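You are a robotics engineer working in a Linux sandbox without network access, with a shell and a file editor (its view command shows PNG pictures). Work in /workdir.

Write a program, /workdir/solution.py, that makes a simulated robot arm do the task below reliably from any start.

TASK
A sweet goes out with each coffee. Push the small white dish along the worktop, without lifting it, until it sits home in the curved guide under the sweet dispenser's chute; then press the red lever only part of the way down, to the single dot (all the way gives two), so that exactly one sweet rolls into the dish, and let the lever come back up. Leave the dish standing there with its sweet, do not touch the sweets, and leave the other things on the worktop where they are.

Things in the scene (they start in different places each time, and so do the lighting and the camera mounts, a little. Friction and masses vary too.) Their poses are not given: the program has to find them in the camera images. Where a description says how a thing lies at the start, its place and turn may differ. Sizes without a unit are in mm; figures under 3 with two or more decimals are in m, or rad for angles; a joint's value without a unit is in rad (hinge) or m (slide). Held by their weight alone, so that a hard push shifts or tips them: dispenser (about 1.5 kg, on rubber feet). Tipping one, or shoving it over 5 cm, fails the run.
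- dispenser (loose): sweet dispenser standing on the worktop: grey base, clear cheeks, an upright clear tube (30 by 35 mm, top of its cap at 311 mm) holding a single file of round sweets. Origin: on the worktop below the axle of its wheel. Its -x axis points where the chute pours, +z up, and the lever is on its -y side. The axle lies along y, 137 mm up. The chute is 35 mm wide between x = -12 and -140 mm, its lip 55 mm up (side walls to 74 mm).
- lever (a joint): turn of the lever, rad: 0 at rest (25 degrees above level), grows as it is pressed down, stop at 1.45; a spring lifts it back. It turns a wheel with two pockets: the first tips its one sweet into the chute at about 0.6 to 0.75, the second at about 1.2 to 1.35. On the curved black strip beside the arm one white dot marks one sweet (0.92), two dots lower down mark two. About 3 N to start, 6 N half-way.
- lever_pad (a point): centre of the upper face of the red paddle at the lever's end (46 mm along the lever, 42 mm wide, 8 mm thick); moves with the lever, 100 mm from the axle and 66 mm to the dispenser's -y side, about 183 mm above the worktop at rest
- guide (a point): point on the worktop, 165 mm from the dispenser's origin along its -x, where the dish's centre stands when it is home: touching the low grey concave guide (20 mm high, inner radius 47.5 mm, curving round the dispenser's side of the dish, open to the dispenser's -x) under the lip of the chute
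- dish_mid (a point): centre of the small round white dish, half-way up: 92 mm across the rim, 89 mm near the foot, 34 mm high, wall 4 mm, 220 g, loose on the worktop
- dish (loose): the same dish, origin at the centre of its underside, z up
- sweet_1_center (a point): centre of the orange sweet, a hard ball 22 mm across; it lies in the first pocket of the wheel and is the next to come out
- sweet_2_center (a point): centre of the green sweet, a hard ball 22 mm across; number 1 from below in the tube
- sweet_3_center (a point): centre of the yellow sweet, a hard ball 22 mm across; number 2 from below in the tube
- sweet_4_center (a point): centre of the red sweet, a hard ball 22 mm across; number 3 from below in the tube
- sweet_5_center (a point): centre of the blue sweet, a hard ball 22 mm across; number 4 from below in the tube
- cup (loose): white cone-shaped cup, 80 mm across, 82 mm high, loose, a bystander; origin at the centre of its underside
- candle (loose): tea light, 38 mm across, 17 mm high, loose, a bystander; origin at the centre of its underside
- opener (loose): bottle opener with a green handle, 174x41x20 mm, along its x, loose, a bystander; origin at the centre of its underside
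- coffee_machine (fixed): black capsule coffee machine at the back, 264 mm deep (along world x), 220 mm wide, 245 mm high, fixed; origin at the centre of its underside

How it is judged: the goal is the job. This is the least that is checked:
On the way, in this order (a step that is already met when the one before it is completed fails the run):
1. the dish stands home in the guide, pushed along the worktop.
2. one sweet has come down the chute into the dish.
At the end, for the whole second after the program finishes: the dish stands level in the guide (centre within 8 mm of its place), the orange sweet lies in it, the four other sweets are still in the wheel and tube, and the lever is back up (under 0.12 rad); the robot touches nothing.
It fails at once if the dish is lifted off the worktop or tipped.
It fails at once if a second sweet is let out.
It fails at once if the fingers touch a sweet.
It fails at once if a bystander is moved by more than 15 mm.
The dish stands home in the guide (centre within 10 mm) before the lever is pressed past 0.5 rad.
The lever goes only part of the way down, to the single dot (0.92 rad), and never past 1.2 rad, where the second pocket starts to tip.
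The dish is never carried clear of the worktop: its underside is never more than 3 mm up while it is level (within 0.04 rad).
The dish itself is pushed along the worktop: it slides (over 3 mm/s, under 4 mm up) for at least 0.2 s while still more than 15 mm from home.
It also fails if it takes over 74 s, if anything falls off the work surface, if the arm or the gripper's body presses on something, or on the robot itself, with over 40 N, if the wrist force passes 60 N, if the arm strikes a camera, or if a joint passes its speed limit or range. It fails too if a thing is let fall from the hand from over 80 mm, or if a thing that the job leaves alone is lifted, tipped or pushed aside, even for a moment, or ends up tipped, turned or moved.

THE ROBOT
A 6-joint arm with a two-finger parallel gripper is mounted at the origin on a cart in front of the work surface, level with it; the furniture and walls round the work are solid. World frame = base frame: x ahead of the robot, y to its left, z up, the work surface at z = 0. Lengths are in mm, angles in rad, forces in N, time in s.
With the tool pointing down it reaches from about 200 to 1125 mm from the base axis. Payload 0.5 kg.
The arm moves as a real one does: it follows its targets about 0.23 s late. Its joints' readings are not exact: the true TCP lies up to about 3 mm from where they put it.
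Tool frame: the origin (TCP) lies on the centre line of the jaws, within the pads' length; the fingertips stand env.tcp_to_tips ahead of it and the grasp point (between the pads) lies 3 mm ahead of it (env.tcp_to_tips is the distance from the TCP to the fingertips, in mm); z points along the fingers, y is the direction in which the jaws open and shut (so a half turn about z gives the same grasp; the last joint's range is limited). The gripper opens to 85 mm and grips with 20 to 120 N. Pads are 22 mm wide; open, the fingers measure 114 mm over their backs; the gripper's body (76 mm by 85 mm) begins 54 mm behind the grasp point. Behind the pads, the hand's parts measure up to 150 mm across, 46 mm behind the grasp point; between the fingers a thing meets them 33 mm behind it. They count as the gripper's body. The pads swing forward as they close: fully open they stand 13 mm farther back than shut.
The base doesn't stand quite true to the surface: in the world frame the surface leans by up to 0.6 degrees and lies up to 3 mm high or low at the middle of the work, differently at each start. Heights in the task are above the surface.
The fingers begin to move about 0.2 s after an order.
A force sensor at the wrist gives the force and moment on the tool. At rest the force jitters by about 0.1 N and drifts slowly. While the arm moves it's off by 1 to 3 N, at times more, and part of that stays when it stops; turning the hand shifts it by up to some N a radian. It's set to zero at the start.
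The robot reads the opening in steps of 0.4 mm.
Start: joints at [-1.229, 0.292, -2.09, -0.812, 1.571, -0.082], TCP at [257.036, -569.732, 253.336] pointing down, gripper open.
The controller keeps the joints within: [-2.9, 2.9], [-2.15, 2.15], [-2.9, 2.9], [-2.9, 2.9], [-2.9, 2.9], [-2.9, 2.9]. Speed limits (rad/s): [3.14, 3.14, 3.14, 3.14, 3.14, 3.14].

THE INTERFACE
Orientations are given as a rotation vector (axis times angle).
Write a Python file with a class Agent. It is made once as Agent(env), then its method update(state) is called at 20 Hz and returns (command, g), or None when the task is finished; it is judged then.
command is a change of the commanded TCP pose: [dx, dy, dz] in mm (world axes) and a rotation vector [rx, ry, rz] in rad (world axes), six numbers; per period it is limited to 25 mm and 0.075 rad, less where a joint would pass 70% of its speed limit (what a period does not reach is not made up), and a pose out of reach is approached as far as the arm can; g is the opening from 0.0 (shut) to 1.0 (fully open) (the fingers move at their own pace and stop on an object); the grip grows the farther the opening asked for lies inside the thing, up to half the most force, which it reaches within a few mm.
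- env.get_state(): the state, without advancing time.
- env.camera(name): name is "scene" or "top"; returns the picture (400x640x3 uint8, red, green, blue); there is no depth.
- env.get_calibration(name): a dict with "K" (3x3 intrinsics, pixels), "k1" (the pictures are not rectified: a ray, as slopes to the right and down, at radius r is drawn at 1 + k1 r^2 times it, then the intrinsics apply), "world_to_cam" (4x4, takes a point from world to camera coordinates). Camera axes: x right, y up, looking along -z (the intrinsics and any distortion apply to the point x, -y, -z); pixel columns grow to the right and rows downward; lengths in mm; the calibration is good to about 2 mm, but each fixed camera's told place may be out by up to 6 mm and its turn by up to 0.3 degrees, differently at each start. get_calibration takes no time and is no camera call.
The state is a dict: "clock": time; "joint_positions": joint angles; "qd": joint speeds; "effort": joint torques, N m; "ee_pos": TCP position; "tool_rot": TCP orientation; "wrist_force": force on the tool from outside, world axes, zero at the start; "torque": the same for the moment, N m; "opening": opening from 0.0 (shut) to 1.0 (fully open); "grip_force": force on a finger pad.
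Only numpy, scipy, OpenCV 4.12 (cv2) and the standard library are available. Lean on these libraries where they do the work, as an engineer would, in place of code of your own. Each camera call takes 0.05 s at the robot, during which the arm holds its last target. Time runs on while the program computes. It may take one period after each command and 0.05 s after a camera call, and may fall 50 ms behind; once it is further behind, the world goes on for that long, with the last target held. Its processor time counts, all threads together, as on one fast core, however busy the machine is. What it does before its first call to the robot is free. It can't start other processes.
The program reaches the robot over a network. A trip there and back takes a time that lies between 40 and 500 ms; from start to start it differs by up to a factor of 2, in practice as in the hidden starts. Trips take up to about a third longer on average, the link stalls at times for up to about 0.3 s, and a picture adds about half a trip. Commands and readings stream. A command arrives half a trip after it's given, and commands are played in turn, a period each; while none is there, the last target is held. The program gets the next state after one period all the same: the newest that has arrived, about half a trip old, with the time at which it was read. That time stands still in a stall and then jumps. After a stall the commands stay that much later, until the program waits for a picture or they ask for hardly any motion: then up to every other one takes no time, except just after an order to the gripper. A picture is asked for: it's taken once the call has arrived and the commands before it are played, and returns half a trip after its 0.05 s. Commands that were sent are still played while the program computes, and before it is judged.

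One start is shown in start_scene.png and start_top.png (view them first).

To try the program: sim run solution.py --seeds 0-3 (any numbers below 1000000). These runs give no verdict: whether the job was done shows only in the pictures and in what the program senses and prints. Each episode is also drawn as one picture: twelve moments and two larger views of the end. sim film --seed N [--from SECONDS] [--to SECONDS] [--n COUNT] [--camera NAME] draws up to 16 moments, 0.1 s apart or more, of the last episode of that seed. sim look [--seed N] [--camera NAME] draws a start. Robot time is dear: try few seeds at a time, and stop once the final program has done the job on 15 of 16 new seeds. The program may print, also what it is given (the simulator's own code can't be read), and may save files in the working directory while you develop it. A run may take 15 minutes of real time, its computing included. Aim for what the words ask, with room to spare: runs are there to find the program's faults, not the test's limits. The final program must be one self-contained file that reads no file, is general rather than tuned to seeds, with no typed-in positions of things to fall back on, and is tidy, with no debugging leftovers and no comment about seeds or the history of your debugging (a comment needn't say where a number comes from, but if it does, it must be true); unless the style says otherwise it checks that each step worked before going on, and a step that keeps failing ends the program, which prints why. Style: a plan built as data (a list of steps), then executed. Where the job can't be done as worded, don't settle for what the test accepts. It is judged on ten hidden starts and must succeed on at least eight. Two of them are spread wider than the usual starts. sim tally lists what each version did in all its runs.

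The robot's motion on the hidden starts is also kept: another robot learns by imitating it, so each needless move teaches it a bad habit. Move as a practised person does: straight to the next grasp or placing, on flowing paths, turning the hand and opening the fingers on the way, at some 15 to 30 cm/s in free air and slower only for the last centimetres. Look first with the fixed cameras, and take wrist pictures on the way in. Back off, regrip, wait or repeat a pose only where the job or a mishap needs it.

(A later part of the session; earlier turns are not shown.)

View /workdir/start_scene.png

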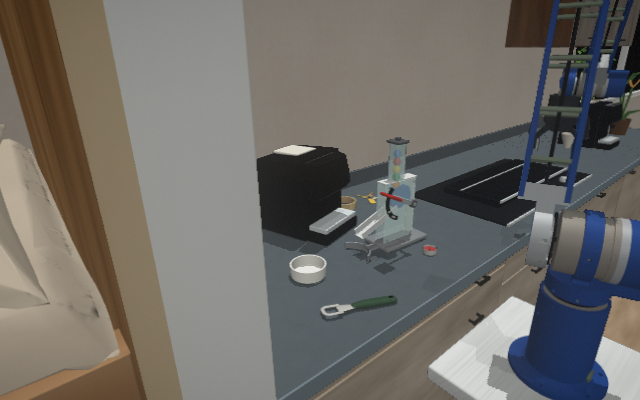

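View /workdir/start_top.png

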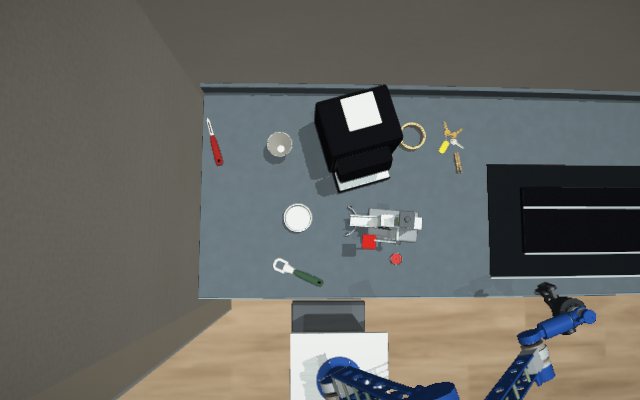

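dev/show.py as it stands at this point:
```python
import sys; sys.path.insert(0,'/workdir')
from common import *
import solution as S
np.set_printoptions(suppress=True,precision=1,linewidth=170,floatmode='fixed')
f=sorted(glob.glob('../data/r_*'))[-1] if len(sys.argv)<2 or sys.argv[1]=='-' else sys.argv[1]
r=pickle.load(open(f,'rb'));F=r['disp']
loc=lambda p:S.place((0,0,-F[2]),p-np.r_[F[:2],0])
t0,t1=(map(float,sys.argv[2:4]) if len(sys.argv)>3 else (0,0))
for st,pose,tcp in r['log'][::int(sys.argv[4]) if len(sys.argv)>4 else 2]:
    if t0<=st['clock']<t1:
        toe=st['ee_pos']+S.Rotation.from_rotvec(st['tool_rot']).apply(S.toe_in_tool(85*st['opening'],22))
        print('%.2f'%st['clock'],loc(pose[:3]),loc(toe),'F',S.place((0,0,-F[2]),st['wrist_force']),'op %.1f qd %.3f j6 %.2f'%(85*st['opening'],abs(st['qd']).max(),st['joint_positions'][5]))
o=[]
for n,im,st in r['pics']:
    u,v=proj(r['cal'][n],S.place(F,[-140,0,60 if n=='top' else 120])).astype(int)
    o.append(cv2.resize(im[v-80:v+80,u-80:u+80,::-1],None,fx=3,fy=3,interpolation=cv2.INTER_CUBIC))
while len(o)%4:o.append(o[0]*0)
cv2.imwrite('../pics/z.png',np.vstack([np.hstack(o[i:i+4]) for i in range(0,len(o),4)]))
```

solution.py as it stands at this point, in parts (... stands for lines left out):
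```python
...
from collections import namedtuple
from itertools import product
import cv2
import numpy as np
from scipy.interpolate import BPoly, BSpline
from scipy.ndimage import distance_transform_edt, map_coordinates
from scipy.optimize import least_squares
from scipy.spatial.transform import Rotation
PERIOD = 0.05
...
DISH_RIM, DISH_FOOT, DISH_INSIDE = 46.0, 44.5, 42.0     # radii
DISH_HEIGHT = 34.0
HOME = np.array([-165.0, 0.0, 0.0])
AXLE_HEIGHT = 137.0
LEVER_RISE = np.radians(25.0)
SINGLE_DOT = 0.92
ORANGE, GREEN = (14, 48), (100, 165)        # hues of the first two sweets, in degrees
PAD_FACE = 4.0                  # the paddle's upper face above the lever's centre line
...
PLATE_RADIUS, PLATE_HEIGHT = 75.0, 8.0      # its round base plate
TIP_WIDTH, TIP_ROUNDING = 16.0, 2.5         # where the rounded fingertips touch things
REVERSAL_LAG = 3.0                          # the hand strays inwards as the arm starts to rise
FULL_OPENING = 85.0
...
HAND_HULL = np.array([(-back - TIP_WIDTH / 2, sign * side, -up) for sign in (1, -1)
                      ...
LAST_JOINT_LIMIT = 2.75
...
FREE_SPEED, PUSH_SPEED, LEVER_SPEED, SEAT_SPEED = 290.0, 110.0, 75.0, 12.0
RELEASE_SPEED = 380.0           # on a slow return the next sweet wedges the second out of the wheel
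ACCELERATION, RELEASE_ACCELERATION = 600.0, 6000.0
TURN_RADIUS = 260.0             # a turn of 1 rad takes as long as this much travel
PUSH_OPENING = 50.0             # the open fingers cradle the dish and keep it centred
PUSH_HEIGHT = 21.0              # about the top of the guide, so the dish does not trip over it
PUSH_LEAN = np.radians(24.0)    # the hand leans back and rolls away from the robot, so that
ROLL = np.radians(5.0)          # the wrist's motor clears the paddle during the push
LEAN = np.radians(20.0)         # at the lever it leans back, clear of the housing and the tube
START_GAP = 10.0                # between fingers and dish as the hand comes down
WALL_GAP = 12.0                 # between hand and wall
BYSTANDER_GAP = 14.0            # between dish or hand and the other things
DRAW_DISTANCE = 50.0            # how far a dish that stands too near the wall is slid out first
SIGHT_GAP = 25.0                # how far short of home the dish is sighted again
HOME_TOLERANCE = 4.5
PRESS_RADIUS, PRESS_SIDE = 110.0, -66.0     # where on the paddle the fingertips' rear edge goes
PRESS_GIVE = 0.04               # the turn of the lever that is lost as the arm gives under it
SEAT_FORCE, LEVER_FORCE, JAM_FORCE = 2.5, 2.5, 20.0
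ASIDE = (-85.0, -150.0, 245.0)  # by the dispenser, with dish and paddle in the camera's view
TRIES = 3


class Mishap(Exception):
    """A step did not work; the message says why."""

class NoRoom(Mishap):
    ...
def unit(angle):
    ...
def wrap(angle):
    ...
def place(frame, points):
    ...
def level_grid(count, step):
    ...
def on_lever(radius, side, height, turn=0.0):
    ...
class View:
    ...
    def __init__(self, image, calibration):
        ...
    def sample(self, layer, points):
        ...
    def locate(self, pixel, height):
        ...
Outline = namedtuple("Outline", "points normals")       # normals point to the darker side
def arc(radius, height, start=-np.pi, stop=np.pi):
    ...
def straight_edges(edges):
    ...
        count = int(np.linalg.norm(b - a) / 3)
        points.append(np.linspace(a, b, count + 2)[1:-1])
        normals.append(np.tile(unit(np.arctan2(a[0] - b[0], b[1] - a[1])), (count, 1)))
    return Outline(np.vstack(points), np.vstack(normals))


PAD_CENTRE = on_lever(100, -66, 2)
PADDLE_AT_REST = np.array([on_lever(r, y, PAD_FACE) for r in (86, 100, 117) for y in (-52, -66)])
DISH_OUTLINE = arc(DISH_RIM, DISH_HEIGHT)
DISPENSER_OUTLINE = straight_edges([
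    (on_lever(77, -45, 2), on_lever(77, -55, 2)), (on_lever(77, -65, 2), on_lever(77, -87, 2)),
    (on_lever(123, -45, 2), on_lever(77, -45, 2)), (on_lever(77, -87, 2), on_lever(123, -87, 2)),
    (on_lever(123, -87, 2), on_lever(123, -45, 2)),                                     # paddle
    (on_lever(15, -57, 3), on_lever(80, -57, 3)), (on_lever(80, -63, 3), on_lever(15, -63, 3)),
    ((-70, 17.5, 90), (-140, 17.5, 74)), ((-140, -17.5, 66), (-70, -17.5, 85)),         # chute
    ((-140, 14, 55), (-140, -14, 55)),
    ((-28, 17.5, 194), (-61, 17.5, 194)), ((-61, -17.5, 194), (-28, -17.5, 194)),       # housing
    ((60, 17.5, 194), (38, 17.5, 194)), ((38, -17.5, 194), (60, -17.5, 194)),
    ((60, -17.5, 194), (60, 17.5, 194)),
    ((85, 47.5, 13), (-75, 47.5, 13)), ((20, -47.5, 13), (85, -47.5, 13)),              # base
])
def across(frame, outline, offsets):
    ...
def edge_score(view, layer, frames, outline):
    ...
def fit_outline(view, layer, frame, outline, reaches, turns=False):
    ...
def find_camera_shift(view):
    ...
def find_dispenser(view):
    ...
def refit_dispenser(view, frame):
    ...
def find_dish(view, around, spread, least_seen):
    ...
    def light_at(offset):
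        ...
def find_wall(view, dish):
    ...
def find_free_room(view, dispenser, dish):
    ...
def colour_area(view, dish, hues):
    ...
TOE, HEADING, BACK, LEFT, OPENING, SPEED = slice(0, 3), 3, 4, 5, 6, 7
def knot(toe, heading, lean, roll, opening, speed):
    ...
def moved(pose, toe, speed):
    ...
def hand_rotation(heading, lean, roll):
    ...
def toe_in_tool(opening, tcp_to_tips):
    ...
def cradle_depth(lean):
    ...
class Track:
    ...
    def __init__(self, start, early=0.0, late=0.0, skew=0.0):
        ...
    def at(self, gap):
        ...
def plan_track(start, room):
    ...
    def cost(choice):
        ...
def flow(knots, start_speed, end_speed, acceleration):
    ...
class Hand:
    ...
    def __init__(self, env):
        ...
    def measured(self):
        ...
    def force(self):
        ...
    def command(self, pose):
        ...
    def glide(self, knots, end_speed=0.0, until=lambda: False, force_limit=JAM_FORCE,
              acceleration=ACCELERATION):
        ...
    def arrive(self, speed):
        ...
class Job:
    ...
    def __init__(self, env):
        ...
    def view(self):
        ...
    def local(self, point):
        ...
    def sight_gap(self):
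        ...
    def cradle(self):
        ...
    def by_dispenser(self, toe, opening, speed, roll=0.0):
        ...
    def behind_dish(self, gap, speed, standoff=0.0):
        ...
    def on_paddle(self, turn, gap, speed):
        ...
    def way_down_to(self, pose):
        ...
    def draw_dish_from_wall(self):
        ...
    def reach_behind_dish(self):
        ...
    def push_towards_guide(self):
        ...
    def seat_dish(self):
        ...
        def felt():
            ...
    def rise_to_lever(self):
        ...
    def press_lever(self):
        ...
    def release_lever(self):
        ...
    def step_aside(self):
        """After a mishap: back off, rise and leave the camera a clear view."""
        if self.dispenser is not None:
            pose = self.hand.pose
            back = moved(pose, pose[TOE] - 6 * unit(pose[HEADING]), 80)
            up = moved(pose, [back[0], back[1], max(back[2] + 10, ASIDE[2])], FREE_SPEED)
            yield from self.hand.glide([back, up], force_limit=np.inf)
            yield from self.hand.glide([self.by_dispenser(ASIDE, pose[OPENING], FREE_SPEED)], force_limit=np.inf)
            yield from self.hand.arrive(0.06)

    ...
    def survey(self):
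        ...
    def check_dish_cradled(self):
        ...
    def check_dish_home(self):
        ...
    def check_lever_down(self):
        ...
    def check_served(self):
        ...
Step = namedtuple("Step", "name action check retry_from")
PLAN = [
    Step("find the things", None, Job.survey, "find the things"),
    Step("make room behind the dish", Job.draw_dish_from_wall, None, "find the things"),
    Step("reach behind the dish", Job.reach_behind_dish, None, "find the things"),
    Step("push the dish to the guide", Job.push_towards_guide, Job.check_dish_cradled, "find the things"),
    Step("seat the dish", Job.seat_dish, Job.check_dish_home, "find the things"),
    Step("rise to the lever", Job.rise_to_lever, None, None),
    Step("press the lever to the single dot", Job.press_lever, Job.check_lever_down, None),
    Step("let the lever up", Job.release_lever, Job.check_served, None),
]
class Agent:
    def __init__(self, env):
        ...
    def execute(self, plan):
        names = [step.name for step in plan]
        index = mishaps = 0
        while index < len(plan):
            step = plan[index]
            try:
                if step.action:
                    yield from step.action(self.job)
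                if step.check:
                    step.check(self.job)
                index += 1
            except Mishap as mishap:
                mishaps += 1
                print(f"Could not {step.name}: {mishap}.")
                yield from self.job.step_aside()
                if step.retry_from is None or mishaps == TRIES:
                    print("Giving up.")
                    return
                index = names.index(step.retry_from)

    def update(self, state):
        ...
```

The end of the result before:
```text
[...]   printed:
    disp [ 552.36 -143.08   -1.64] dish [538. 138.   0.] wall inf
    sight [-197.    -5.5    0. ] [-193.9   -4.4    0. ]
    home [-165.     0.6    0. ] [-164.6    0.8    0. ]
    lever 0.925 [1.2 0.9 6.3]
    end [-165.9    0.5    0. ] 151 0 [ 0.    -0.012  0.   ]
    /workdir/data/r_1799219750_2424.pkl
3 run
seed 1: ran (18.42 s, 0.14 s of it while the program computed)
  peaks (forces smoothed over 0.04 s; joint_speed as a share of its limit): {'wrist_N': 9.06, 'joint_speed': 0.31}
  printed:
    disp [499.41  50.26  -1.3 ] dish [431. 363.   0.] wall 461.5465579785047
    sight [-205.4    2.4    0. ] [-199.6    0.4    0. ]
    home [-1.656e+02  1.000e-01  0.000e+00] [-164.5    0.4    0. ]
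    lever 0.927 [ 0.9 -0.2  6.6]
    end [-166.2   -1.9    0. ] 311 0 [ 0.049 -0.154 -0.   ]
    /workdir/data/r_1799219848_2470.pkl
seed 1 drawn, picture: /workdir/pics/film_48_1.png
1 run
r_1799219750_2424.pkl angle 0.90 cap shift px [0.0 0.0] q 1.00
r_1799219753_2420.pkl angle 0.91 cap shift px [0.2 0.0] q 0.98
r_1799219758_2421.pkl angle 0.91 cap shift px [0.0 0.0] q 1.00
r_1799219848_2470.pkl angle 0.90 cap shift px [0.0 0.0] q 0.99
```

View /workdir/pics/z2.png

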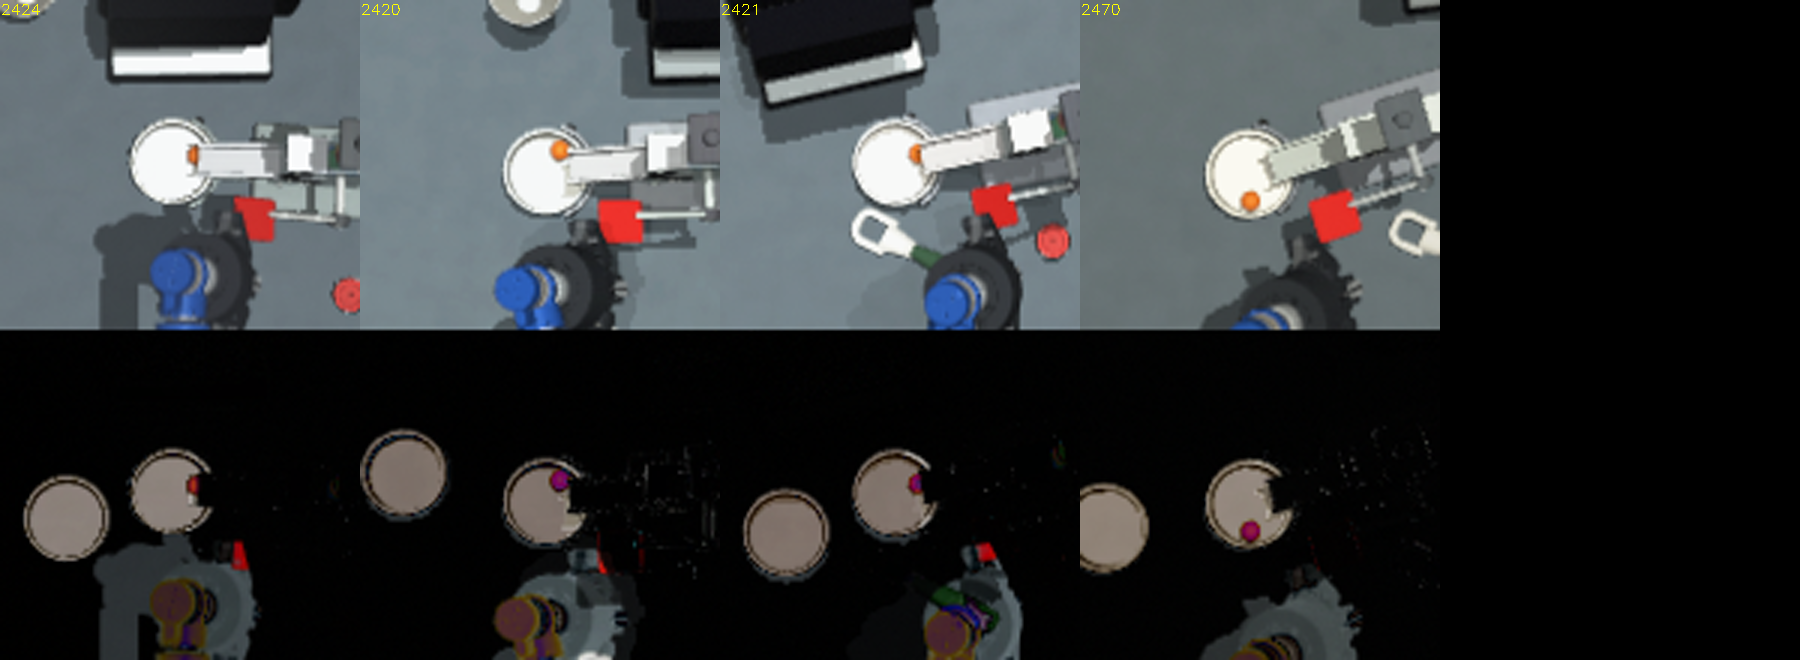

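```bash
cd /workdir; python3 dev/show.py >/dev/null 2>&1; python3 - <<'E'
import re
s=open('solution.py').read()
s=re.sub(r'\n +print\("(sight|home|lever|end)".*','',s)
s=s.replace("for y in (-52, -66)]","for y in (-50, -58)]").replace("(-85.0, -150.0, 245.0)","(-85.0, -160.0, 245.0)")
s=s.replace("        if self.dispenser is not None:\n            pose = self.hand.pose\n","        pose = self.hand.pose\n        if np.linalg.norm(self.local(pose[TOE]) - ASIDE) > 20:\n")
s=s.replace("                yield from self.job.step_aside()\n","                if step.action:\n                    yield from self.job.step_aside()\n")
open('solution.py','w').write(s)
E
cat solution.py; awk 'length>110' solution.py; cd dev; python3 show.py - 3 9 4 | cut -c1-90
```

```text
"""Push the dish home under the sweet dispenser, then press the lever to the single dot.

Lengths are in mm and angles in rad. The job is the list PLAN, which Agent executes.
"""
from collections import namedtuple
from itertools import product

import cv2
import numpy as np
from scipy.interpolate import BPoly, BSpline
from scipy.ndimage import distance_transform_edt, map_coordinates
from scipy.optimize import least_squares
from scipy.spatial.transform import Rotation

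PERIOD = 0.05

# The things. Points on the dispenser are given in its own frame.
DISH_RIM, DISH_FOOT, DISH_INSIDE = 46.0, 44.5, 42.0     # radii
DISH_HEIGHT = 34.0
HOME = np.array([-165.0, 0.0, 0.0])
AXLE_HEIGHT = 137.0
LEVER_RISE = np.radians(25.0)
SINGLE_DOT = 0.92
ORANGE, GREEN = (14, 48), (100, 165)        # hues of the first two sweets, in degrees
PAD_FACE = 4.0                  # the paddle's upper face above the lever's centre line

# The robot.
PLATE_RADIUS, PLATE_HEIGHT = 75.0, 8.0      # its round base plate
TIP_WIDTH, TIP_ROUNDING = 16.0, 2.5         # where the rounded fingertips touch things
REVERSAL_LAG = 3.0                          # the hand strays inwards as the arm starts to rise
FULL_OPENING = 85.0
# Rear corners of fingers, knuckles, body and wrist, along the tool's axes from the toe (see below).
HAND_HULL = np.array([(-back - TIP_WIDTH / 2, sign * side, -up) for sign in (1, -1)
                      for back, side, up in [(11, 38, 0), (20, 72, 60), (38, 20, 70), (38, 20, 180),
                                             (24, 20, 260)]])
LAST_JOINT_LIMIT = 2.75

# The motion.
FREE_SPEED, PUSH_SPEED, LEVER_SPEED, SEAT_SPEED = 290.0, 110.0, 75.0, 12.0
RELEASE_SPEED = 380.0           # on a slow return the next sweet wedges the second out of the wheel
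ACCELERATION, RELEASE_ACCELERATION = 600.0, 6000.0
TURN_RADIUS = 260.0             # a turn of 1 rad takes as long as this much travel
PUSH_OPENING = 50.0             # the open fingers cradle the dish and keep it centred
PUSH_HEIGHT = 21.0              # about the top of the guide, so the dish does not trip over it
PUSH_LEAN = np.radians(24.0)    # the hand leans back and rolls away from the robot, so that
ROLL = np.radians(5.0)          # the wrist's motor clears the paddle during the push
LEAN = np.radians(20.0)         # at the lever it leans back, clear of the housing and the tube
START_GAP = 10.0                # between fingers and dish as the hand comes down
WALL_GAP = 12.0                 # between hand and wall
BYSTANDER_GAP = 14.0            # between dish or hand and the other things
DRAW_DISTANCE = 50.0            # how far a dish that stands too near the wall is slid out first
SIGHT_GAP = 25.0                # how far short of home the dish is sighted again
HOME_TOLERANCE = 4.5
PRESS_RADIUS, PRESS_SIDE = 110.0, -66.0     # where on the paddle the fingertips' rear edge goes
PRESS_GIVE = 0.04               # the turn of the lever that is lost as the arm gives under it
SEAT_FORCE, LEVER_FORCE, JAM_FORCE = 2.5, 2.5, 20.0
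ASIDE = (-85.0, -160.0, 245.0)  # by the dispenser, with dish and paddle in the camera's view
TRIES = 3


class Mishap(Exception):
    """A step did not work; the message says why."""


class NoRoom(Mishap):
    """The hand cannot get behind the dish."""


def unit(angle):
    return np.stack([np.cos(angle), np.sin(angle), np.zeros_like(angle)], -1)


def wrap(angle):
    return (angle + np.pi) % (2 * np.pi) - np.pi


def place(frame, points):
    """World coordinates of points given in the level frame (x, y, heading)."""
    c, s = np.cos(frame[2]), np.sin(frame[2])
    return np.asarray(points, float) @ [[c, s, 0], [-s, c, 0], [0, 0, 1]] + [frame[0], frame[1], 0]


def level_grid(count, step):
    """A square of points at z = 0 that reaches `count` steps each way from the origin."""
    return np.mgrid[-count:count + 1, -count:count + 1, 0:1][..., 0].transpose(1, 2, 0) * step


def on_lever(radius, side, height, turn=0.0):
    """A point that moves with the lever, in the dispenser's frame."""
    c, s = np.cos(LEVER_RISE - turn), np.sin(LEVER_RISE - turn)
    return np.array([height * s - radius * c, side, AXLE_HEIGHT + radius * s + height * c])


# ---------------------------------------------------------------- seeing

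class View:
    """One picture and its camera."""

    def __init__(self, image, calibration):
        self.rgb = image.astype(np.float32)
        self.light = np.log(self.rgb.min(axis=2) + 12.0)
        self.red = (self.rgb[..., 0] > 2.2 * self.rgb[..., 1:].max(axis=2) + 10).astype(np.uint8)
        self.K, self.k1 = np.asarray(calibration["K"]), calibration["k1"]
        to_world = np.linalg.inv(calibration["world_to_cam"])
        self.axes = to_world[:3, :3] * [1, -1, -1]
        self.eye = to_world[:3, 3]

    def sample(self, layer, points):
        """Values of an image layer where the world points are seen."""
        q = (np.reshape(points, (-1, points.shape[-2], 3)) - self.eye) @ self.axes
        ray = q[..., :2] / q[..., 2:]
        ray *= 1 + self.k1 * (ray ** 2).sum(-1, keepdims=True)
        pixels = (ray * np.diag(self.K)[:2] + self.K[:2, 2]).astype(np.float32)
        values = cv2.remap(layer, pixels, None, cv2.INTER_LINEAR, borderMode=cv2.BORDER_REPLICATE)
        return values.reshape(points.shape[:-1] + layer.shape[2:])

    def locate(self, pixel, height):
        """The world point at this height that is seen at the pixel."""
        ray = cv2.undistortPoints(np.reshape(pixel, (1, 1, 2)).astype(float), self.K,
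                                  np.array([self.k1, 0, 0, 0])).ravel()
        ray = self.axes @ [ray[0], ray[1], 1.0]
        return self.eye + ray * (height - self.eye[2]) / ray[2]


Outline = namedtuple("Outline", "points normals")       # normals point to the darker side


def arc(radius, height, start=-np.pi, stop=np.pi):
    normals = unit(np.linspace(start, stop, int(radius * (stop - start) / 4), endpoint=False))
    return Outline(radius * normals + [0, 0, height], normals)


def straight_edges(edges):
    """Outline of (from, to) edges that each have their darker side on the right."""
    points, normals = [], []
    for a, b in np.array(edges, float):
        count = int(np.linalg.norm(b - a) / 3)
        points.append(np.linspace(a, b, count + 2)[1:-1])
        normals.append(np.tile(unit(np.arctan2(a[0] - b[0], b[1] - a[1])), (count, 1)))
    return Outline(np.vstack(points), np.vstack(normals))


PAD_CENTRE = on_lever(100, -66, 2)
PADDLE_AT_REST = np.array([on_lever(r, y, PAD_FACE) for r in (86, 100, 117) for y in (-50, -58)])
DISH_OUTLINE = arc(DISH_RIM, DISH_HEIGHT)
DISPENSER_OUTLINE = straight_edges([
    (on_lever(77, -45, 2), on_lever(77, -55, 2)), (on_lever(77, -65, 2), on_lever(77, -87, 2)),
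    (on_lever(123, -45, 2), on_lever(77, -45, 2)), (on_lever(77, -87, 2), on_lever(123, -87, 2)),
    (on_lever(123, -87, 2), on_lever(123, -45, 2)),                                     # paddle
    (on_lever(15, -57, 3), on_lever(80, -57, 3)), (on_lever(80, -63, 3), on_lever(15, -63, 3)),
    ((-70, 17.5, 90), (-140, 17.5, 74)), ((-140, -17.5, 66), (-70, -17.5, 85)),         # chute
    ((-140, 14, 55), (-140, -14, 55)),
    ((-28, 17.5, 194), (-61, 17.5, 194)), ((-61, -17.5, 194), (-28, -17.5, 194)),       # housing
    ((60, 17.5, 194), (38, 17.5, 194)), ((38, -17.5, 194), (60, -17.5, 194)),
    ((60, -17.5, 194), (60, 17.5, 194)),
    ((85, 47.5, 13), (-75, 47.5, 13)), ((20, -47.5, 13), (85, -47.5, 13)),              # base
])


def across(frame, outline, offsets):
    """World points at each of the offsets across the outline, placed at `frame`."""
    return place(frame, outline.points + np.multiply.outer(offsets, outline.normals))


def edge_score(view, layer, frames, outline):
    """For each frame, how well the outline matches edges in the picture (at most 1)."""
    values = view.sample(layer, np.array([across(f, outline, [-3.0, 3.0]) for f in frames]))
    return np.clip((values[:, 0] - values[:, 1]) / 0.3, -0.5, 1).mean(axis=1)


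def fit_outline(view, layer, frame, outline, reaches, turns=False):
    """Snap an outline to the nearest edges; gives its frame and the share of it that was seen."""
    frame = np.array(frame, float)
    free = 3 if turns else 2
    for reach in reaches:
        offsets = np.arange(-reach - 2, reach + 2.1, 0.5)
        values = np.exp(view.sample(layer, across(frame, outline, offsets)))
        drop, offsets = values[:-8] - values[8:], offsets[4:-4]
        best = drop.max(axis=0)
        seen = best > 0.12 * values.max(axis=0)
        if seen.sum() < 8:
            return frame, 0.0
        near = np.abs(offsets[:, None] - offsets[drop.argmax(axis=0)]) <= 4
        weight = (np.maximum(drop - 0.5 * best, 0) * near)[:, seen]
        found = offsets @ weight / weight.sum(axis=0)
        points, normals = outline.points[seen], outline.normals[seen]
        effect = np.c_[normals[:, :2], np.cross(points, normals)[:, 2] / 100][:, :free]
        fit = least_squares(lambda move: effect @ move - found, np.zeros(free),
                            jac=lambda move: effect, loss="cauchy", f_scale=1.0)
        frame[:2] = place(frame, [*fit.x[:2], 0])[:2]
        if turns:
            frame[2] += fit.x[2] / 100
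    return frame, np.sum(np.abs(fit.fun) < 2) / len(outline.points)


def find_camera_shift(view):
    """The shift of the top camera that puts the robot's base plate at the origin."""
    redness = np.log((view.rgb[..., 0] + 12) / (view.rgb[..., 2] + 12))
    frame, seen = fit_outline(view, -redness, (0, 0, 0), arc(PLATE_RADIUS, PLATE_HEIGHT, -0.6, 1.9),
                              (16, 6, 4))
    return -np.array([frame[0], frame[1], 0]) if seen > 0.5 else np.zeros(3)


def find_dispenser(view):
    """The dispenser's frame: each red patch is tried as its paddle, at every heading."""
    count, labels = cv2.connectedComponents(view.red)
    depth = cv2.distanceTransform(view.red, cv2.DIST_L2, 5)
    frames = []
    for label in range(1, count):
        patch = np.where(labels == label, depth, 0)
        if patch.max() >= 4:
            pad = view.locate(np.argwhere(patch > 0.7 * patch.max()).mean(axis=0)[::-1], PAD_CENTRE[2])
            frames += [(*(pad - place((0, 0, heading), PAD_CENTRE))[:2], heading)
                       for heading in np.radians(np.arange(-180, 180, 2))]
    if not frames:
        raise Mishap("the red lever is not in view")
    return refit_dispenser(view, frames[edge_score(view, view.light, frames, DISPENSER_OUTLINE).argmax()])


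def refit_dispenser(view, frame):
    frame, seen = fit_outline(view, view.light, frame, DISPENSER_OUTLINE, (6, 4, 4), turns=True)
    if seen < 0.4:
        raise Mishap("nothing in view has the dispenser's outline")
    return frame


def find_dish(view, around, spread, least_seen):
    """The dish's centre, looked for within `spread` of the point `around`."""
    step, border = 2.0, 26
    grid = level_grid(int(spread / step) + border, step) + [around[0], around[1], DISH_HEIGHT]
    light = view.sample(view.light, grid)
    centres = grid[border:-border, border:-border]

    def light_at(offset):
        i, j = border + np.rint(offset[:2] / step).astype(int)
        return light[i:i + len(centres), j:j + len(centres)]

    score = sum(np.clip(light_at((DISH_RIM - 2.5) * n) - light_at((DISH_RIM + 3.5) * n), -0.1, 0.3)
                for n in DISH_OUTLINE.normals[::2])
    x, y, _ = centres.reshape(-1, 3)[score.argmax()]
    frame, seen = fit_outline(view, view.light, (x, y, 0), DISH_OUTLINE, (4, 4))
    if seen < least_seen:
        raise Mishap("the dish is not in view")
    return np.array([frame[0], frame[1], 0.0])


def find_wall(view, dish):
    """The y at which the blue-grey worktop meets the brown wall left of the dish, or infinity."""
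    ys = dish[1] + np.arange(DISH_RIM + 6, 260)
    x, y = np.meshgrid(dish[0] + np.arange(-120, 120, 5), ys)
    colour = view.sample(view.rgb + 5, np.stack([x, y, np.zeros_like(x)], -1))
    warmth = np.median(np.log(colour[..., 0] / colour[..., 2]), axis=1)
    rise = warmth[6:] - warmth[:-6]
    return ys[3 + rise.argmax()] if rise.max() > 0.1 else np.inf


def find_free_room(view, dispenser, dish):
    """A function that gives, for points in the dispenser's frame, the distance to the nearest bystander.

    Whatever differs in hue from the worktop, or is far lighter or darker than a shadow, counts.
    """
    step, count = 2.0, 130
    grid = level_grid(count, step) + HOME + [-120, 0, 10]
    world = place(dispenser, grid)
    colour = np.log(view.sample(view.rgb, world) + 5)
    colour -= np.median(colour, axis=(0, 1))
    light = colour.mean(axis=2)
    things = (np.ptp(colour, axis=2) > 0.14) | (light > 0.35) | (light < -1.0)
    things &= np.linalg.norm((world - dish)[..., :2], axis=2) > DISH_RIM + 12
    things &= grid[..., 0] < HOME[0] + 6
    things = cv2.morphologyEx(things.astype(np.uint8), cv2.MORPH_OPEN, np.ones((2, 2)))
    room = distance_transform_edt(things == 0, step)
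    return lambda points: map_coordinates(room, (points - grid[0, 0]).T[:2] / step, order=1, mode="nearest")


def colour_area(view, dish, hues):
    """How much of the dish's inside has a strong colour in this range of hues, in square mm."""
    grid = level_grid(int(DISH_INSIDE), 1.0)
    hsv = cv2.cvtColor(view.sample(view.rgb / 255, grid + dish + [0, 0, 16]), cv2.COLOR_RGB2HSV)
    match = (hsv[..., 0] > hues[0]) & (hsv[..., 0] < hues[1]) & (hsv[..., 1] > 0.45) & (hsv[..., 2] > 0.15)
    return np.sum(match & (np.linalg.norm(grid, axis=2) <= DISH_INSIDE))


# ---------------------------------------------------------------- moving

# A knot of a path holds the toe (the middle of the fingertips' leading edge), the hand's heading,
# its lean backwards, its roll to the left, the opening, and the highest speed there.
TOE, HEADING, BACK, LEFT, OPENING, SPEED = slice(0, 3), 3, 4, 5, 6, 7


def knot(toe, heading, lean, roll, opening, speed):
    return np.array([*toe, heading, lean, roll, opening, speed], float)


def moved(pose, toe, speed):
    """The same hand with its toe somewhere else."""
    return np.r_[toe, pose[HEADING:SPEED], speed]


def hand_rotation(heading, lean, roll):
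    return Rotation.from_euler("ZYX", [heading, -lean, np.pi - roll])


def toe_in_tool(opening, tcp_to_tips):
    """The toe in the tool frame: the fingertips swing back as they open."""
    return np.array([TIP_WIDTH / 2, 0, tcp_to_tips - TIP_ROUNDING - 13.0 * (opening / FULL_OPENING) ** 2])


def cradle_depth(lean):
    """How far the centre of the cradled dish lies ahead of the toe."""
    if lean > 0:
        return np.sqrt(((DISH_RIM + DISH_FOOT) / 2) ** 2 - (PUSH_OPENING / 2) ** 2)
    return np.sqrt(DISH_RIM ** 2 - (PUSH_OPENING / 2) ** 2) - np.tan(lean) * (DISH_HEIGHT - PUSH_HEIGHT)


class Track:
    """The dish's way home in the dispenser's frame: a cubic, steered by two sideways offsets.

    `skew` turns the hand round the dish towards the robot, away from what stands beyond it.
    """

    def __init__(self, start, early=0.0, late=0.0, skew=0.0):
< truncated lines 323-425 >
...What is known about the scene, and the actions and checks that work on it."""

    def __init__(self, env):
        self.env = env
        self.hand = Hand(env)
        self.shift = self.dispenser = self.dish = self.wall = self.room = self.track = None
        self.free_force = None

    def view(self):
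        """A picture from the top camera, corrected to agree with the arm."""
        view = View(self.env.camera("top"), self.env.get_calibration("top"))
        self.hand.state = self.env.get_state()
        if self.shift is None:
            self.shift = find_camera_shift(view)
        view.eye += self.shift
        return view

    def local(self, point):
        """A world point in the dispenser's frame."""
        return place((0, 0, -self.dispenser[2]), point - place(self.dispenser, np.zeros(3)))

    def sight_gap(self):
        return min(SIGHT_GAP, self.track.length / 2)

    def cradle(self):
        """Where a dish that lies against both fingers has its centre."""
        pose = self.hand.measured()
        return (pose[TOE] + cradle_depth(pose[BACK]) * unit(pose[HEADING])) * [1, 1, 0]

    # Knots.

    def by_dispenser(self, toe, opening, speed, roll=0.0):
        """The toe at a point of the dispenser's frame, with the hand facing the dispenser."""
        return knot(place(self.dispenser, toe), wrap(self.dispenser[2]), LEAN, roll, opening, speed)

    def behind_dish(self, gap, speed, standoff=0.0):
        """The open fingers `standoff` behind the dish when it is `gap` short of home.

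        The hand leans back as far as the wall allows.
        """
        centre, heading = self.track.at(gap)
        centre = place(self.dispenser, centre)
        heading = max(wrap(self.dispenser[2]) + heading, np.arctan2(centre[1], centre[0]) - LAST_JOINT_LIMIT)
        for lean in np.arange(PUSH_LEAN, -0.35, -0.02):
            toe = centre - (cradle_depth(lean) + standoff) * unit(heading) + [0, 0, PUSH_HEIGHT]
            hull = toe + hand_rotation(heading, lean, ROLL).apply(HAND_HULL)
            if hull[:, 1].max() < self.wall - WALL_GAP:
                return knot(toe, heading, lean, ROLL, PUSH_OPENING, speed)
        raise NoRoom("the hand does not fit between dish and wall")

    def on_paddle(self, turn, gap, speed):
        """The shut fingertips `gap` above the paddle when the lever is at `turn`."""
        slope = LEVER_RISE - turn + LEAN          # of the paddle against the fingertips' end face
        heel = on_lever(PRESS_RADIUS, PRESS_SIDE, PAD_FACE + TIP_WIDTH * max(0, -np.sin(slope)), turn)
        toe = heel + TIP_WIDTH * np.array([np.cos(LEAN), 0, np.sin(LEAN)]) + [0, 0, gap]
        return self.by_dispenser(toe, 0, speed)

    # Actions: each gives the commands of one motion.

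    def way_down_to(self, pose):
        """Knots that lead, between robot and dispenser if need be, to just above `pose`."""
        knots = []
        if self.local(self.hand.pose[TOE])[0] > -60:
            knots.append(moved(pose, place(self.dispenser, [0, 0, 290]) + [-180, 120, 0], FREE_SPEED))
        height = np.clip(self.hand.pose[2], 80, 150)
        return [*knots, moved(pose, [*pose[:2], height], FREE_SPEED), moved(pose, [*pose[:2], 58], 140)]

    def draw_dish_from_wall(self):
        """Only if the hand does not fit behind the dish: slide it out with the fingers inside it."""
        try:
            self.behind_dish(self.track.length, 0, START_GAP)
        except NoRoom:
            heading, out = wrap(self.dispenser[2]), np.array([0, -1.0, 0])
            centre = self.dish + [0, 0, PUSH_HEIGHT]
            start = knot(centre + TIP_WIDTH * out, heading, 0, ROLL, 0, 70)
            end = knot(centre + (DRAW_DISTANCE + DISH_INSIDE - 2) * out, heading, 0.3, ROLL, 0, 70)
            self.track = plan_track(self.local(self.dish + DRAW_DISTANCE * out), self.room)
            yield from self.hand.glide([*self.way_down_to(start), start, 0.8 * start + 0.2 * end, end])
            back = end[TOE] - 12 * out
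            yield from self.hand.glide([moved(end, back, 80), moved(end, back + [0, 0, 45], 150)], end_speed=60)

    def reach_behind_dish(self):
        start = self.behind_dish(self.track.length, 70, START_GAP)
        return self.hand.glide([*self.way_down_to(start), start, self.behind_dish(self.track.length, 50, 3)],
                               end_speed=45)

    def push_towards_guide(self):
        gaps = np.linspace(0.95 * self.track.length, self.sight_gap(), 7)
        speeds = [50, *5 * [PUSH_SPEED], 50]
        return self.hand.glide([self.behind_dish(gap, speed) for gap, speed in zip(gaps, speeds)],
                               end_speed=45)

    def seat_dish(self):
        """Push on, slowly at the last, until the guide is felt."""
        ahead, pushing = unit(self.dispenser[2]), []

        def felt():
            pushing.append(-self.hand.force() @ ahead)
            near = self.local(self.cradle())[0] > HOME[0] - 8
            return near and pushing[-1] > np.median(pushing) + SEAT_FORCE

        gap = self.sight_gap()
        yield from self.hand.glide([self.behind_dish(0.55 * gap, 50), self.behind_dish(0.25 * gap, SEAT_SPEED),
                                    self.behind_dish(0.0, SEAT_SPEED), self.behind_dish(-7.0, SEAT_SPEED)],
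                                   until=felt)
        # The target runs ahead of the arm: take back the surplus, which would shove the dispenser.
        lead = (self.hand.pose[TOE] - self.hand.measured()[TOE]) @ ahead
        yield self.hand.command(moved(self.hand.pose, self.hand.pose[TOE] - max(lead - 2.5, 0) * ahead, 0))

    def rise_to_lever(self):
        back = self.behind_dish(0.0, 120, 22)
        return self.hand.glide([back, moved(back, back[TOE] + [0, 0, 65], FREE_SPEED),
                                self.by_dispenser((-170, -55, 245), 0, FREE_SPEED),
                                self.on_paddle(0, 45, 180), self.on_paddle(0, 6, 50)], end_speed=50)

    def press_lever(self):
        self.free_force = self.hand.force()
        yield from self.hand.glide([self.on_paddle(turn, 0, LEVER_SPEED if turn else 50)
                                    for turn in np.linspace(0, SINGLE_DOT + PRESS_GIVE, 8)])
        yield from self.hand.arrive(0.06)

    def release_lever(self):
        """Let the lever spring up briskly, ease it onto its rest, and leave it."""
        outwards = unit(np.arctan2(self.hand.pose[1], self.hand.pose[0]))
        knots = []
        for turn, offset, speed in [(0.8, 1, RELEASE_SPEED), (0.5, 1.3, RELEASE_SPEED),
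                                    (0.25, 1, FREE_SPEED), (0.0, 0.5, 160)]:
            pose = self.on_paddle(turn, 0, speed)
            knots.append(moved(pose, pose[TOE] + offset * REVERSAL_LAG * outwards, speed))
        yield from self.hand.glide(knots, end_speed=160, force_limit=np.inf, acceleration=RELEASE_ACCELERATION)
        yield from self.hand.glide([self.on_paddle(0, 45, 200), self.by_dispenser(ASIDE, 0, FREE_SPEED)])

    def step_aside(self):
        """After a mishap: back off, rise and leave the camera a clear view."""
        pose = self.hand.pose
        if np.linalg.norm(self.local(pose[TOE]) - ASIDE) > 20:
            back = moved(pose, pose[TOE] - 6 * unit(pose[HEADING]), 80)
            up = moved(pose, [back[0], back[1], max(back[2] + 10, ASIDE[2])], FREE_SPEED)
            yield from self.hand.glide([back, up], force_limit=np.inf)
            yield from self.hand.glide([self.by_dispenser(ASIDE, pose[OPENING], FREE_SPEED)], force_limit=np.inf)
            yield from self.hand.arrive(0.06)

    # Checks: each raises a Mishap unless things are as they should be.

    def survey(self):
        view = self.view()
        self.dispenser = find_dispenser(view)
        self.dish = find_dish(view, place(self.dispenser, HOME - [180, 0, 0]), 220, 0.6)
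        self.wall = find_wall(view, self.dish)
        self.room = find_free_room(view, self.dispenser, self.dish)
        self.track = plan_track(self.local(self.dish), self.room)

    def check_dish_cradled(self):
        """The dish in the fingers also shows how far sideways camera and arm disagree."""
        dish = find_dish(self.view(), self.cradle(), 30, 0.4)
        side = unit(self.hand.measured()[HEADING] + np.pi / 2)
        error = (dish - self.cradle()) @ side
        if abs(error) > 12:
            raise Mishap(f"the dish has slipped {abs(error):.0f} mm out of the fingers")
        self.shift -= error * side
        self.dispenser[:2] -= error * side[:2]

    def check_dish_home(self):
        view = self.view()
        self.dispenser = refit_dispenser(view, self.dispenser)
        miss = np.linalg.norm(self.local(find_dish(view, self.cradle(), 16, 0.3)) - HOME)
        if miss > HOME_TOLERANCE:
            raise Mishap(f"the dish is {miss:.0f} mm from home")

    def check_lever_down(self):
        toe = self.local(self.hand.measured()[TOE])
        drop = AXLE_HEIGHT - toe[2]
        turn = LEVER_RISE + np.arctan2(drop, -toe[0]) + PAD_FACE / np.hypot(drop, toe[0])
        if (self.hand.force() - self.free_force)[2] < LEVER_FORCE:
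            raise Mishap("the lever's spring is not felt under the fingers")
        if turn < SINGLE_DOT - 0.12:
            raise Mishap(f"the lever stopped at {turn:.2f} rad")

    def check_served(self):
        view = self.view()
        home = place(self.dispenser, HOME)
        if view.sample(view.red, place(self.dispenser, PADDLE_AT_REST)).mean() < 0.6:
            raise Mishap("the paddle is not seen back up")
        if np.linalg.norm(find_dish(view, home, 16, 0.3) - home) > HOME_TOLERANCE + 2:
            raise Mishap("the dish has left the guide")
        if colour_area(view, home, GREEN) > 25:
            raise Mishap("a second sweet has come out")
        if colour_area(view, home, ORANGE) < 40:            # the chute may hide it from above
            scene = View(self.env.camera("scene"), self.env.get_calibration("scene"))
            if colour_area(scene, home, ORANGE) < 40:
                raise Mishap("no orange sweet is seen in the dish")


Step = namedtuple("Step", "name action check retry_from")
PLAN = [
    Step("find the things", None, Job.survey, "find the things"),
    Step("make room behind the dish", Job.draw_dish_from_wall, None, "find the things"),
    Step("reach behind the dish", Job.reach_behind_dish, None, "find the things"),
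    Step("push the dish to the guide", Job.push_towards_guide, Job.check_dish_cradled, "find the things"),
    Step("seat the dish", Job.seat_dish, Job.check_dish_home, "find the things"),
    Step("rise to the lever", Job.rise_to_lever, None, None),
    Step("press the lever to the single dot", Job.press_lever, Job.check_lever_down, None),
    Step("let the lever up", Job.release_lever, Job.check_served, None),
]


class Agent:
    def __init__(self, env):
        self.job = Job(env)
        self.commands = self.execute(PLAN)

    def execute(self, plan):
        names = [step.name for step in plan]
        index = mishaps = 0
        while index < len(plan):
            step = plan[index]
            try:
                if step.action:
                    yield from step.action(self.job)
                if step.check:
                    step.check(self.job)
                index += 1
            except Mishap as mishap:
                mishaps += 1
                print(f"Could not {step.name}: {mishap}.")
                if step.action:
                    yield from self.job.step_aside()
                if step.retry_from is None or mishaps == TRIES:
                    print("Giving up.")
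                    return
                index = names.index(step.retry_from)

    def update(self, state):
        self.job.hand.state = state
        return next(self.commands, None)
            yield from self.hand.glide([moved(end, back, 80), moved(end, back + [0, 0, 45], 150)], end_speed=60)
        yield from self.hand.glide([self.behind_dish(0.55 * gap, 50), self.behind_dish(0.25 * gap, SEAT_SPEED),
        yield from self.hand.glide(knots, end_speed=160, force_limit=np.inf, acceleration=RELEASE_ACCELERATION)
            yield from self.hand.glide([self.by_dispenser(ASIDE, pose[OPENING], FREE_SPEED)], force_limit=np.inf)
3.02 [-103.7 -140.1  255.4] [  -8.5 -185.0  262.0] F [0.4 0.3 0.2] op 19.5 qd 0.877 j6 1.1
3.23 [-154.8 -114.4  248.7] [ -60.2 -162.8  259.8] F [-0.3  1.0 -0.7] op 14.2 qd 0.805 j6 
3.42 [-203.6  -86.1  236.8] [-111.1 -138.4  256.0] F [-0.5  1.1  0.1] op 8.8 qd 0.703 j6 1
3.62 [-236.8  -58.8  217.2] [-161.0 -112.1  249.1] F [ 0.1  0.4 -1.1] op 3.8 qd 0.575 j6 1
3.83 [-265.5  -26.9  185.4] [-205.6  -84.0  236.3] F [-0.3  0.4 -0.5] op 0.4 qd 0.513 j6 1
4.02 [-291.6    2.0  146.7] [-237.1  -56.8  215.8] F [-0.7 -0.2 -0.2] op 0.0 qd 0.595 j6 1
4.21 [-303.7   15.4  108.9] [-265.4  -26.7  185.9] F [ 0.1  0.6 -0.2] op 0.0 qd 0.637 j6 1
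4.42 [-303.9   15.6   73.3] [-289.7   -0.0  146.7] F [0.0 0.5 0.1] op 0.0 qd 0.542 j6 1.87
4.61 [-303.9   15.6   45.6] [-299.3   10.3  111.3] F [0.0 0.4 0.5] op 0.0 qd 0.436 j6 1.88
4.83 [-302.4   15.2   26.6] [-302.9   16.8   76.6] F [-0.6  0.5 -0.2] op 0.0 qd 0.372 j6 1
5.02 [-294.5   13.0   21.0] [-303.3   17.6   51.6] F [0.0 0.2 0.8] op 0.0 qd 0.272 j6 1.88
5.22 [-285.2   10.4   21.0] [-299.6   15.1   30.5] F [-0.9  0.6 -0.3] op 0.0 qd 0.130 j6 1
5.42 [-276.0    7.8   21.0] [-291.9   12.4   23.8] F [-0.0 -0.1 -0.4] op 0.0 qd 0.173 j6 1
5.61 [-266.8    5.2   21.0] [-284.1   10.4   22.6] F [-0.7 -0.0 -0.2] op 0.0 qd 0.182 j6 1
5.82 [-257.5    2.6   21.0] [-274.7    7.0   21.0] F [-0.8  0.1  0.1] op -0.0 qd 0.187 j6 
6.02 [-248.3    0.0   21.0] [-265.5    3.5   19.8] F [-1.2  0.4  0.3] op -0.0 qd 0.185 j6 
6.22 [-239.1   -2.5   21.0] [-255.1    0.7   19.6] F [-1.2  0.1 -0.1] op -0.0 qd 0.184 j6 
6.42 [-232.6   -4.4   21.0] [-245.4   -1.0   21.3] F [-1.2  0.8 -0.1] op -0.0 qd 0.184 j6 
6.61 [-239.5   -2.4   27.0] [-237.3   -2.9   22.0] F [-0.7  0.2 -0.6] op -0.0 qd 0.146 j6 
6.83 [-243.4   -1.3   45.9] [-233.0   -4.4   22.8] F [-1.0  0.4 -0.6] op -0.0 qd 0.112 j6 
7.03 [-244.2   -1.1   66.0] [-236.1   -4.7   32.6] F [-0.1  0.0 -0.1] op 0.0 qd 0.234 j6 1
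7.22 [-262.4    1.5   69.2] [-241.2   -1.7   52.7] F [ 0.1 -0.1 -0.4] op 0.0 qd 0.251 j6 1
7.42 [-295.4    6.1   73.5] [-248.8   -0.1   65.9] F [ 0.0 -0.3  0.1] op 3.4 qd 0.199 j6 1
7.62 [-316.1    9.0   72.3] [-271.0    2.9   70.9] F [ 0.1 -0.3 -0.2] op 18.4 qd 0.379 j6 
7.83 [-318.8    9.4   62.4] [-298.1    6.5   76.1] F [-1.3 -0.4  0.9] op 40.2 qd 0.301 j6 
8.03 [-318.8    9.4   39.1] [-313.9   10.0   75.6] F [-0.9  0.2  0.5] op 49.8 qd 0.142 j6 
8.22 [-316.1    9.2   23.7] [-317.6   10.7   58.3] F [-0.7  0.1 -0.1] op 49.8 qd 0.250 j6 
8.43 [-310.3    8.9   21.0] [-318.0   11.0   37.5] F [-0.4 -0.0 -0.2] op 49.8 qd 0.195 j6 
8.62 [-303.8    8.5   21.0] [-314.1   10.4   25.6] F [-0.8  0.3 -0.0] op 49.8 qd 0.124 j6 
8.82 [-295.0    8.0   21.0] [-308.9   10.8   23.7] F [-0.4 -0.3  0.6] op 49.8 qd 0.144 j6
```

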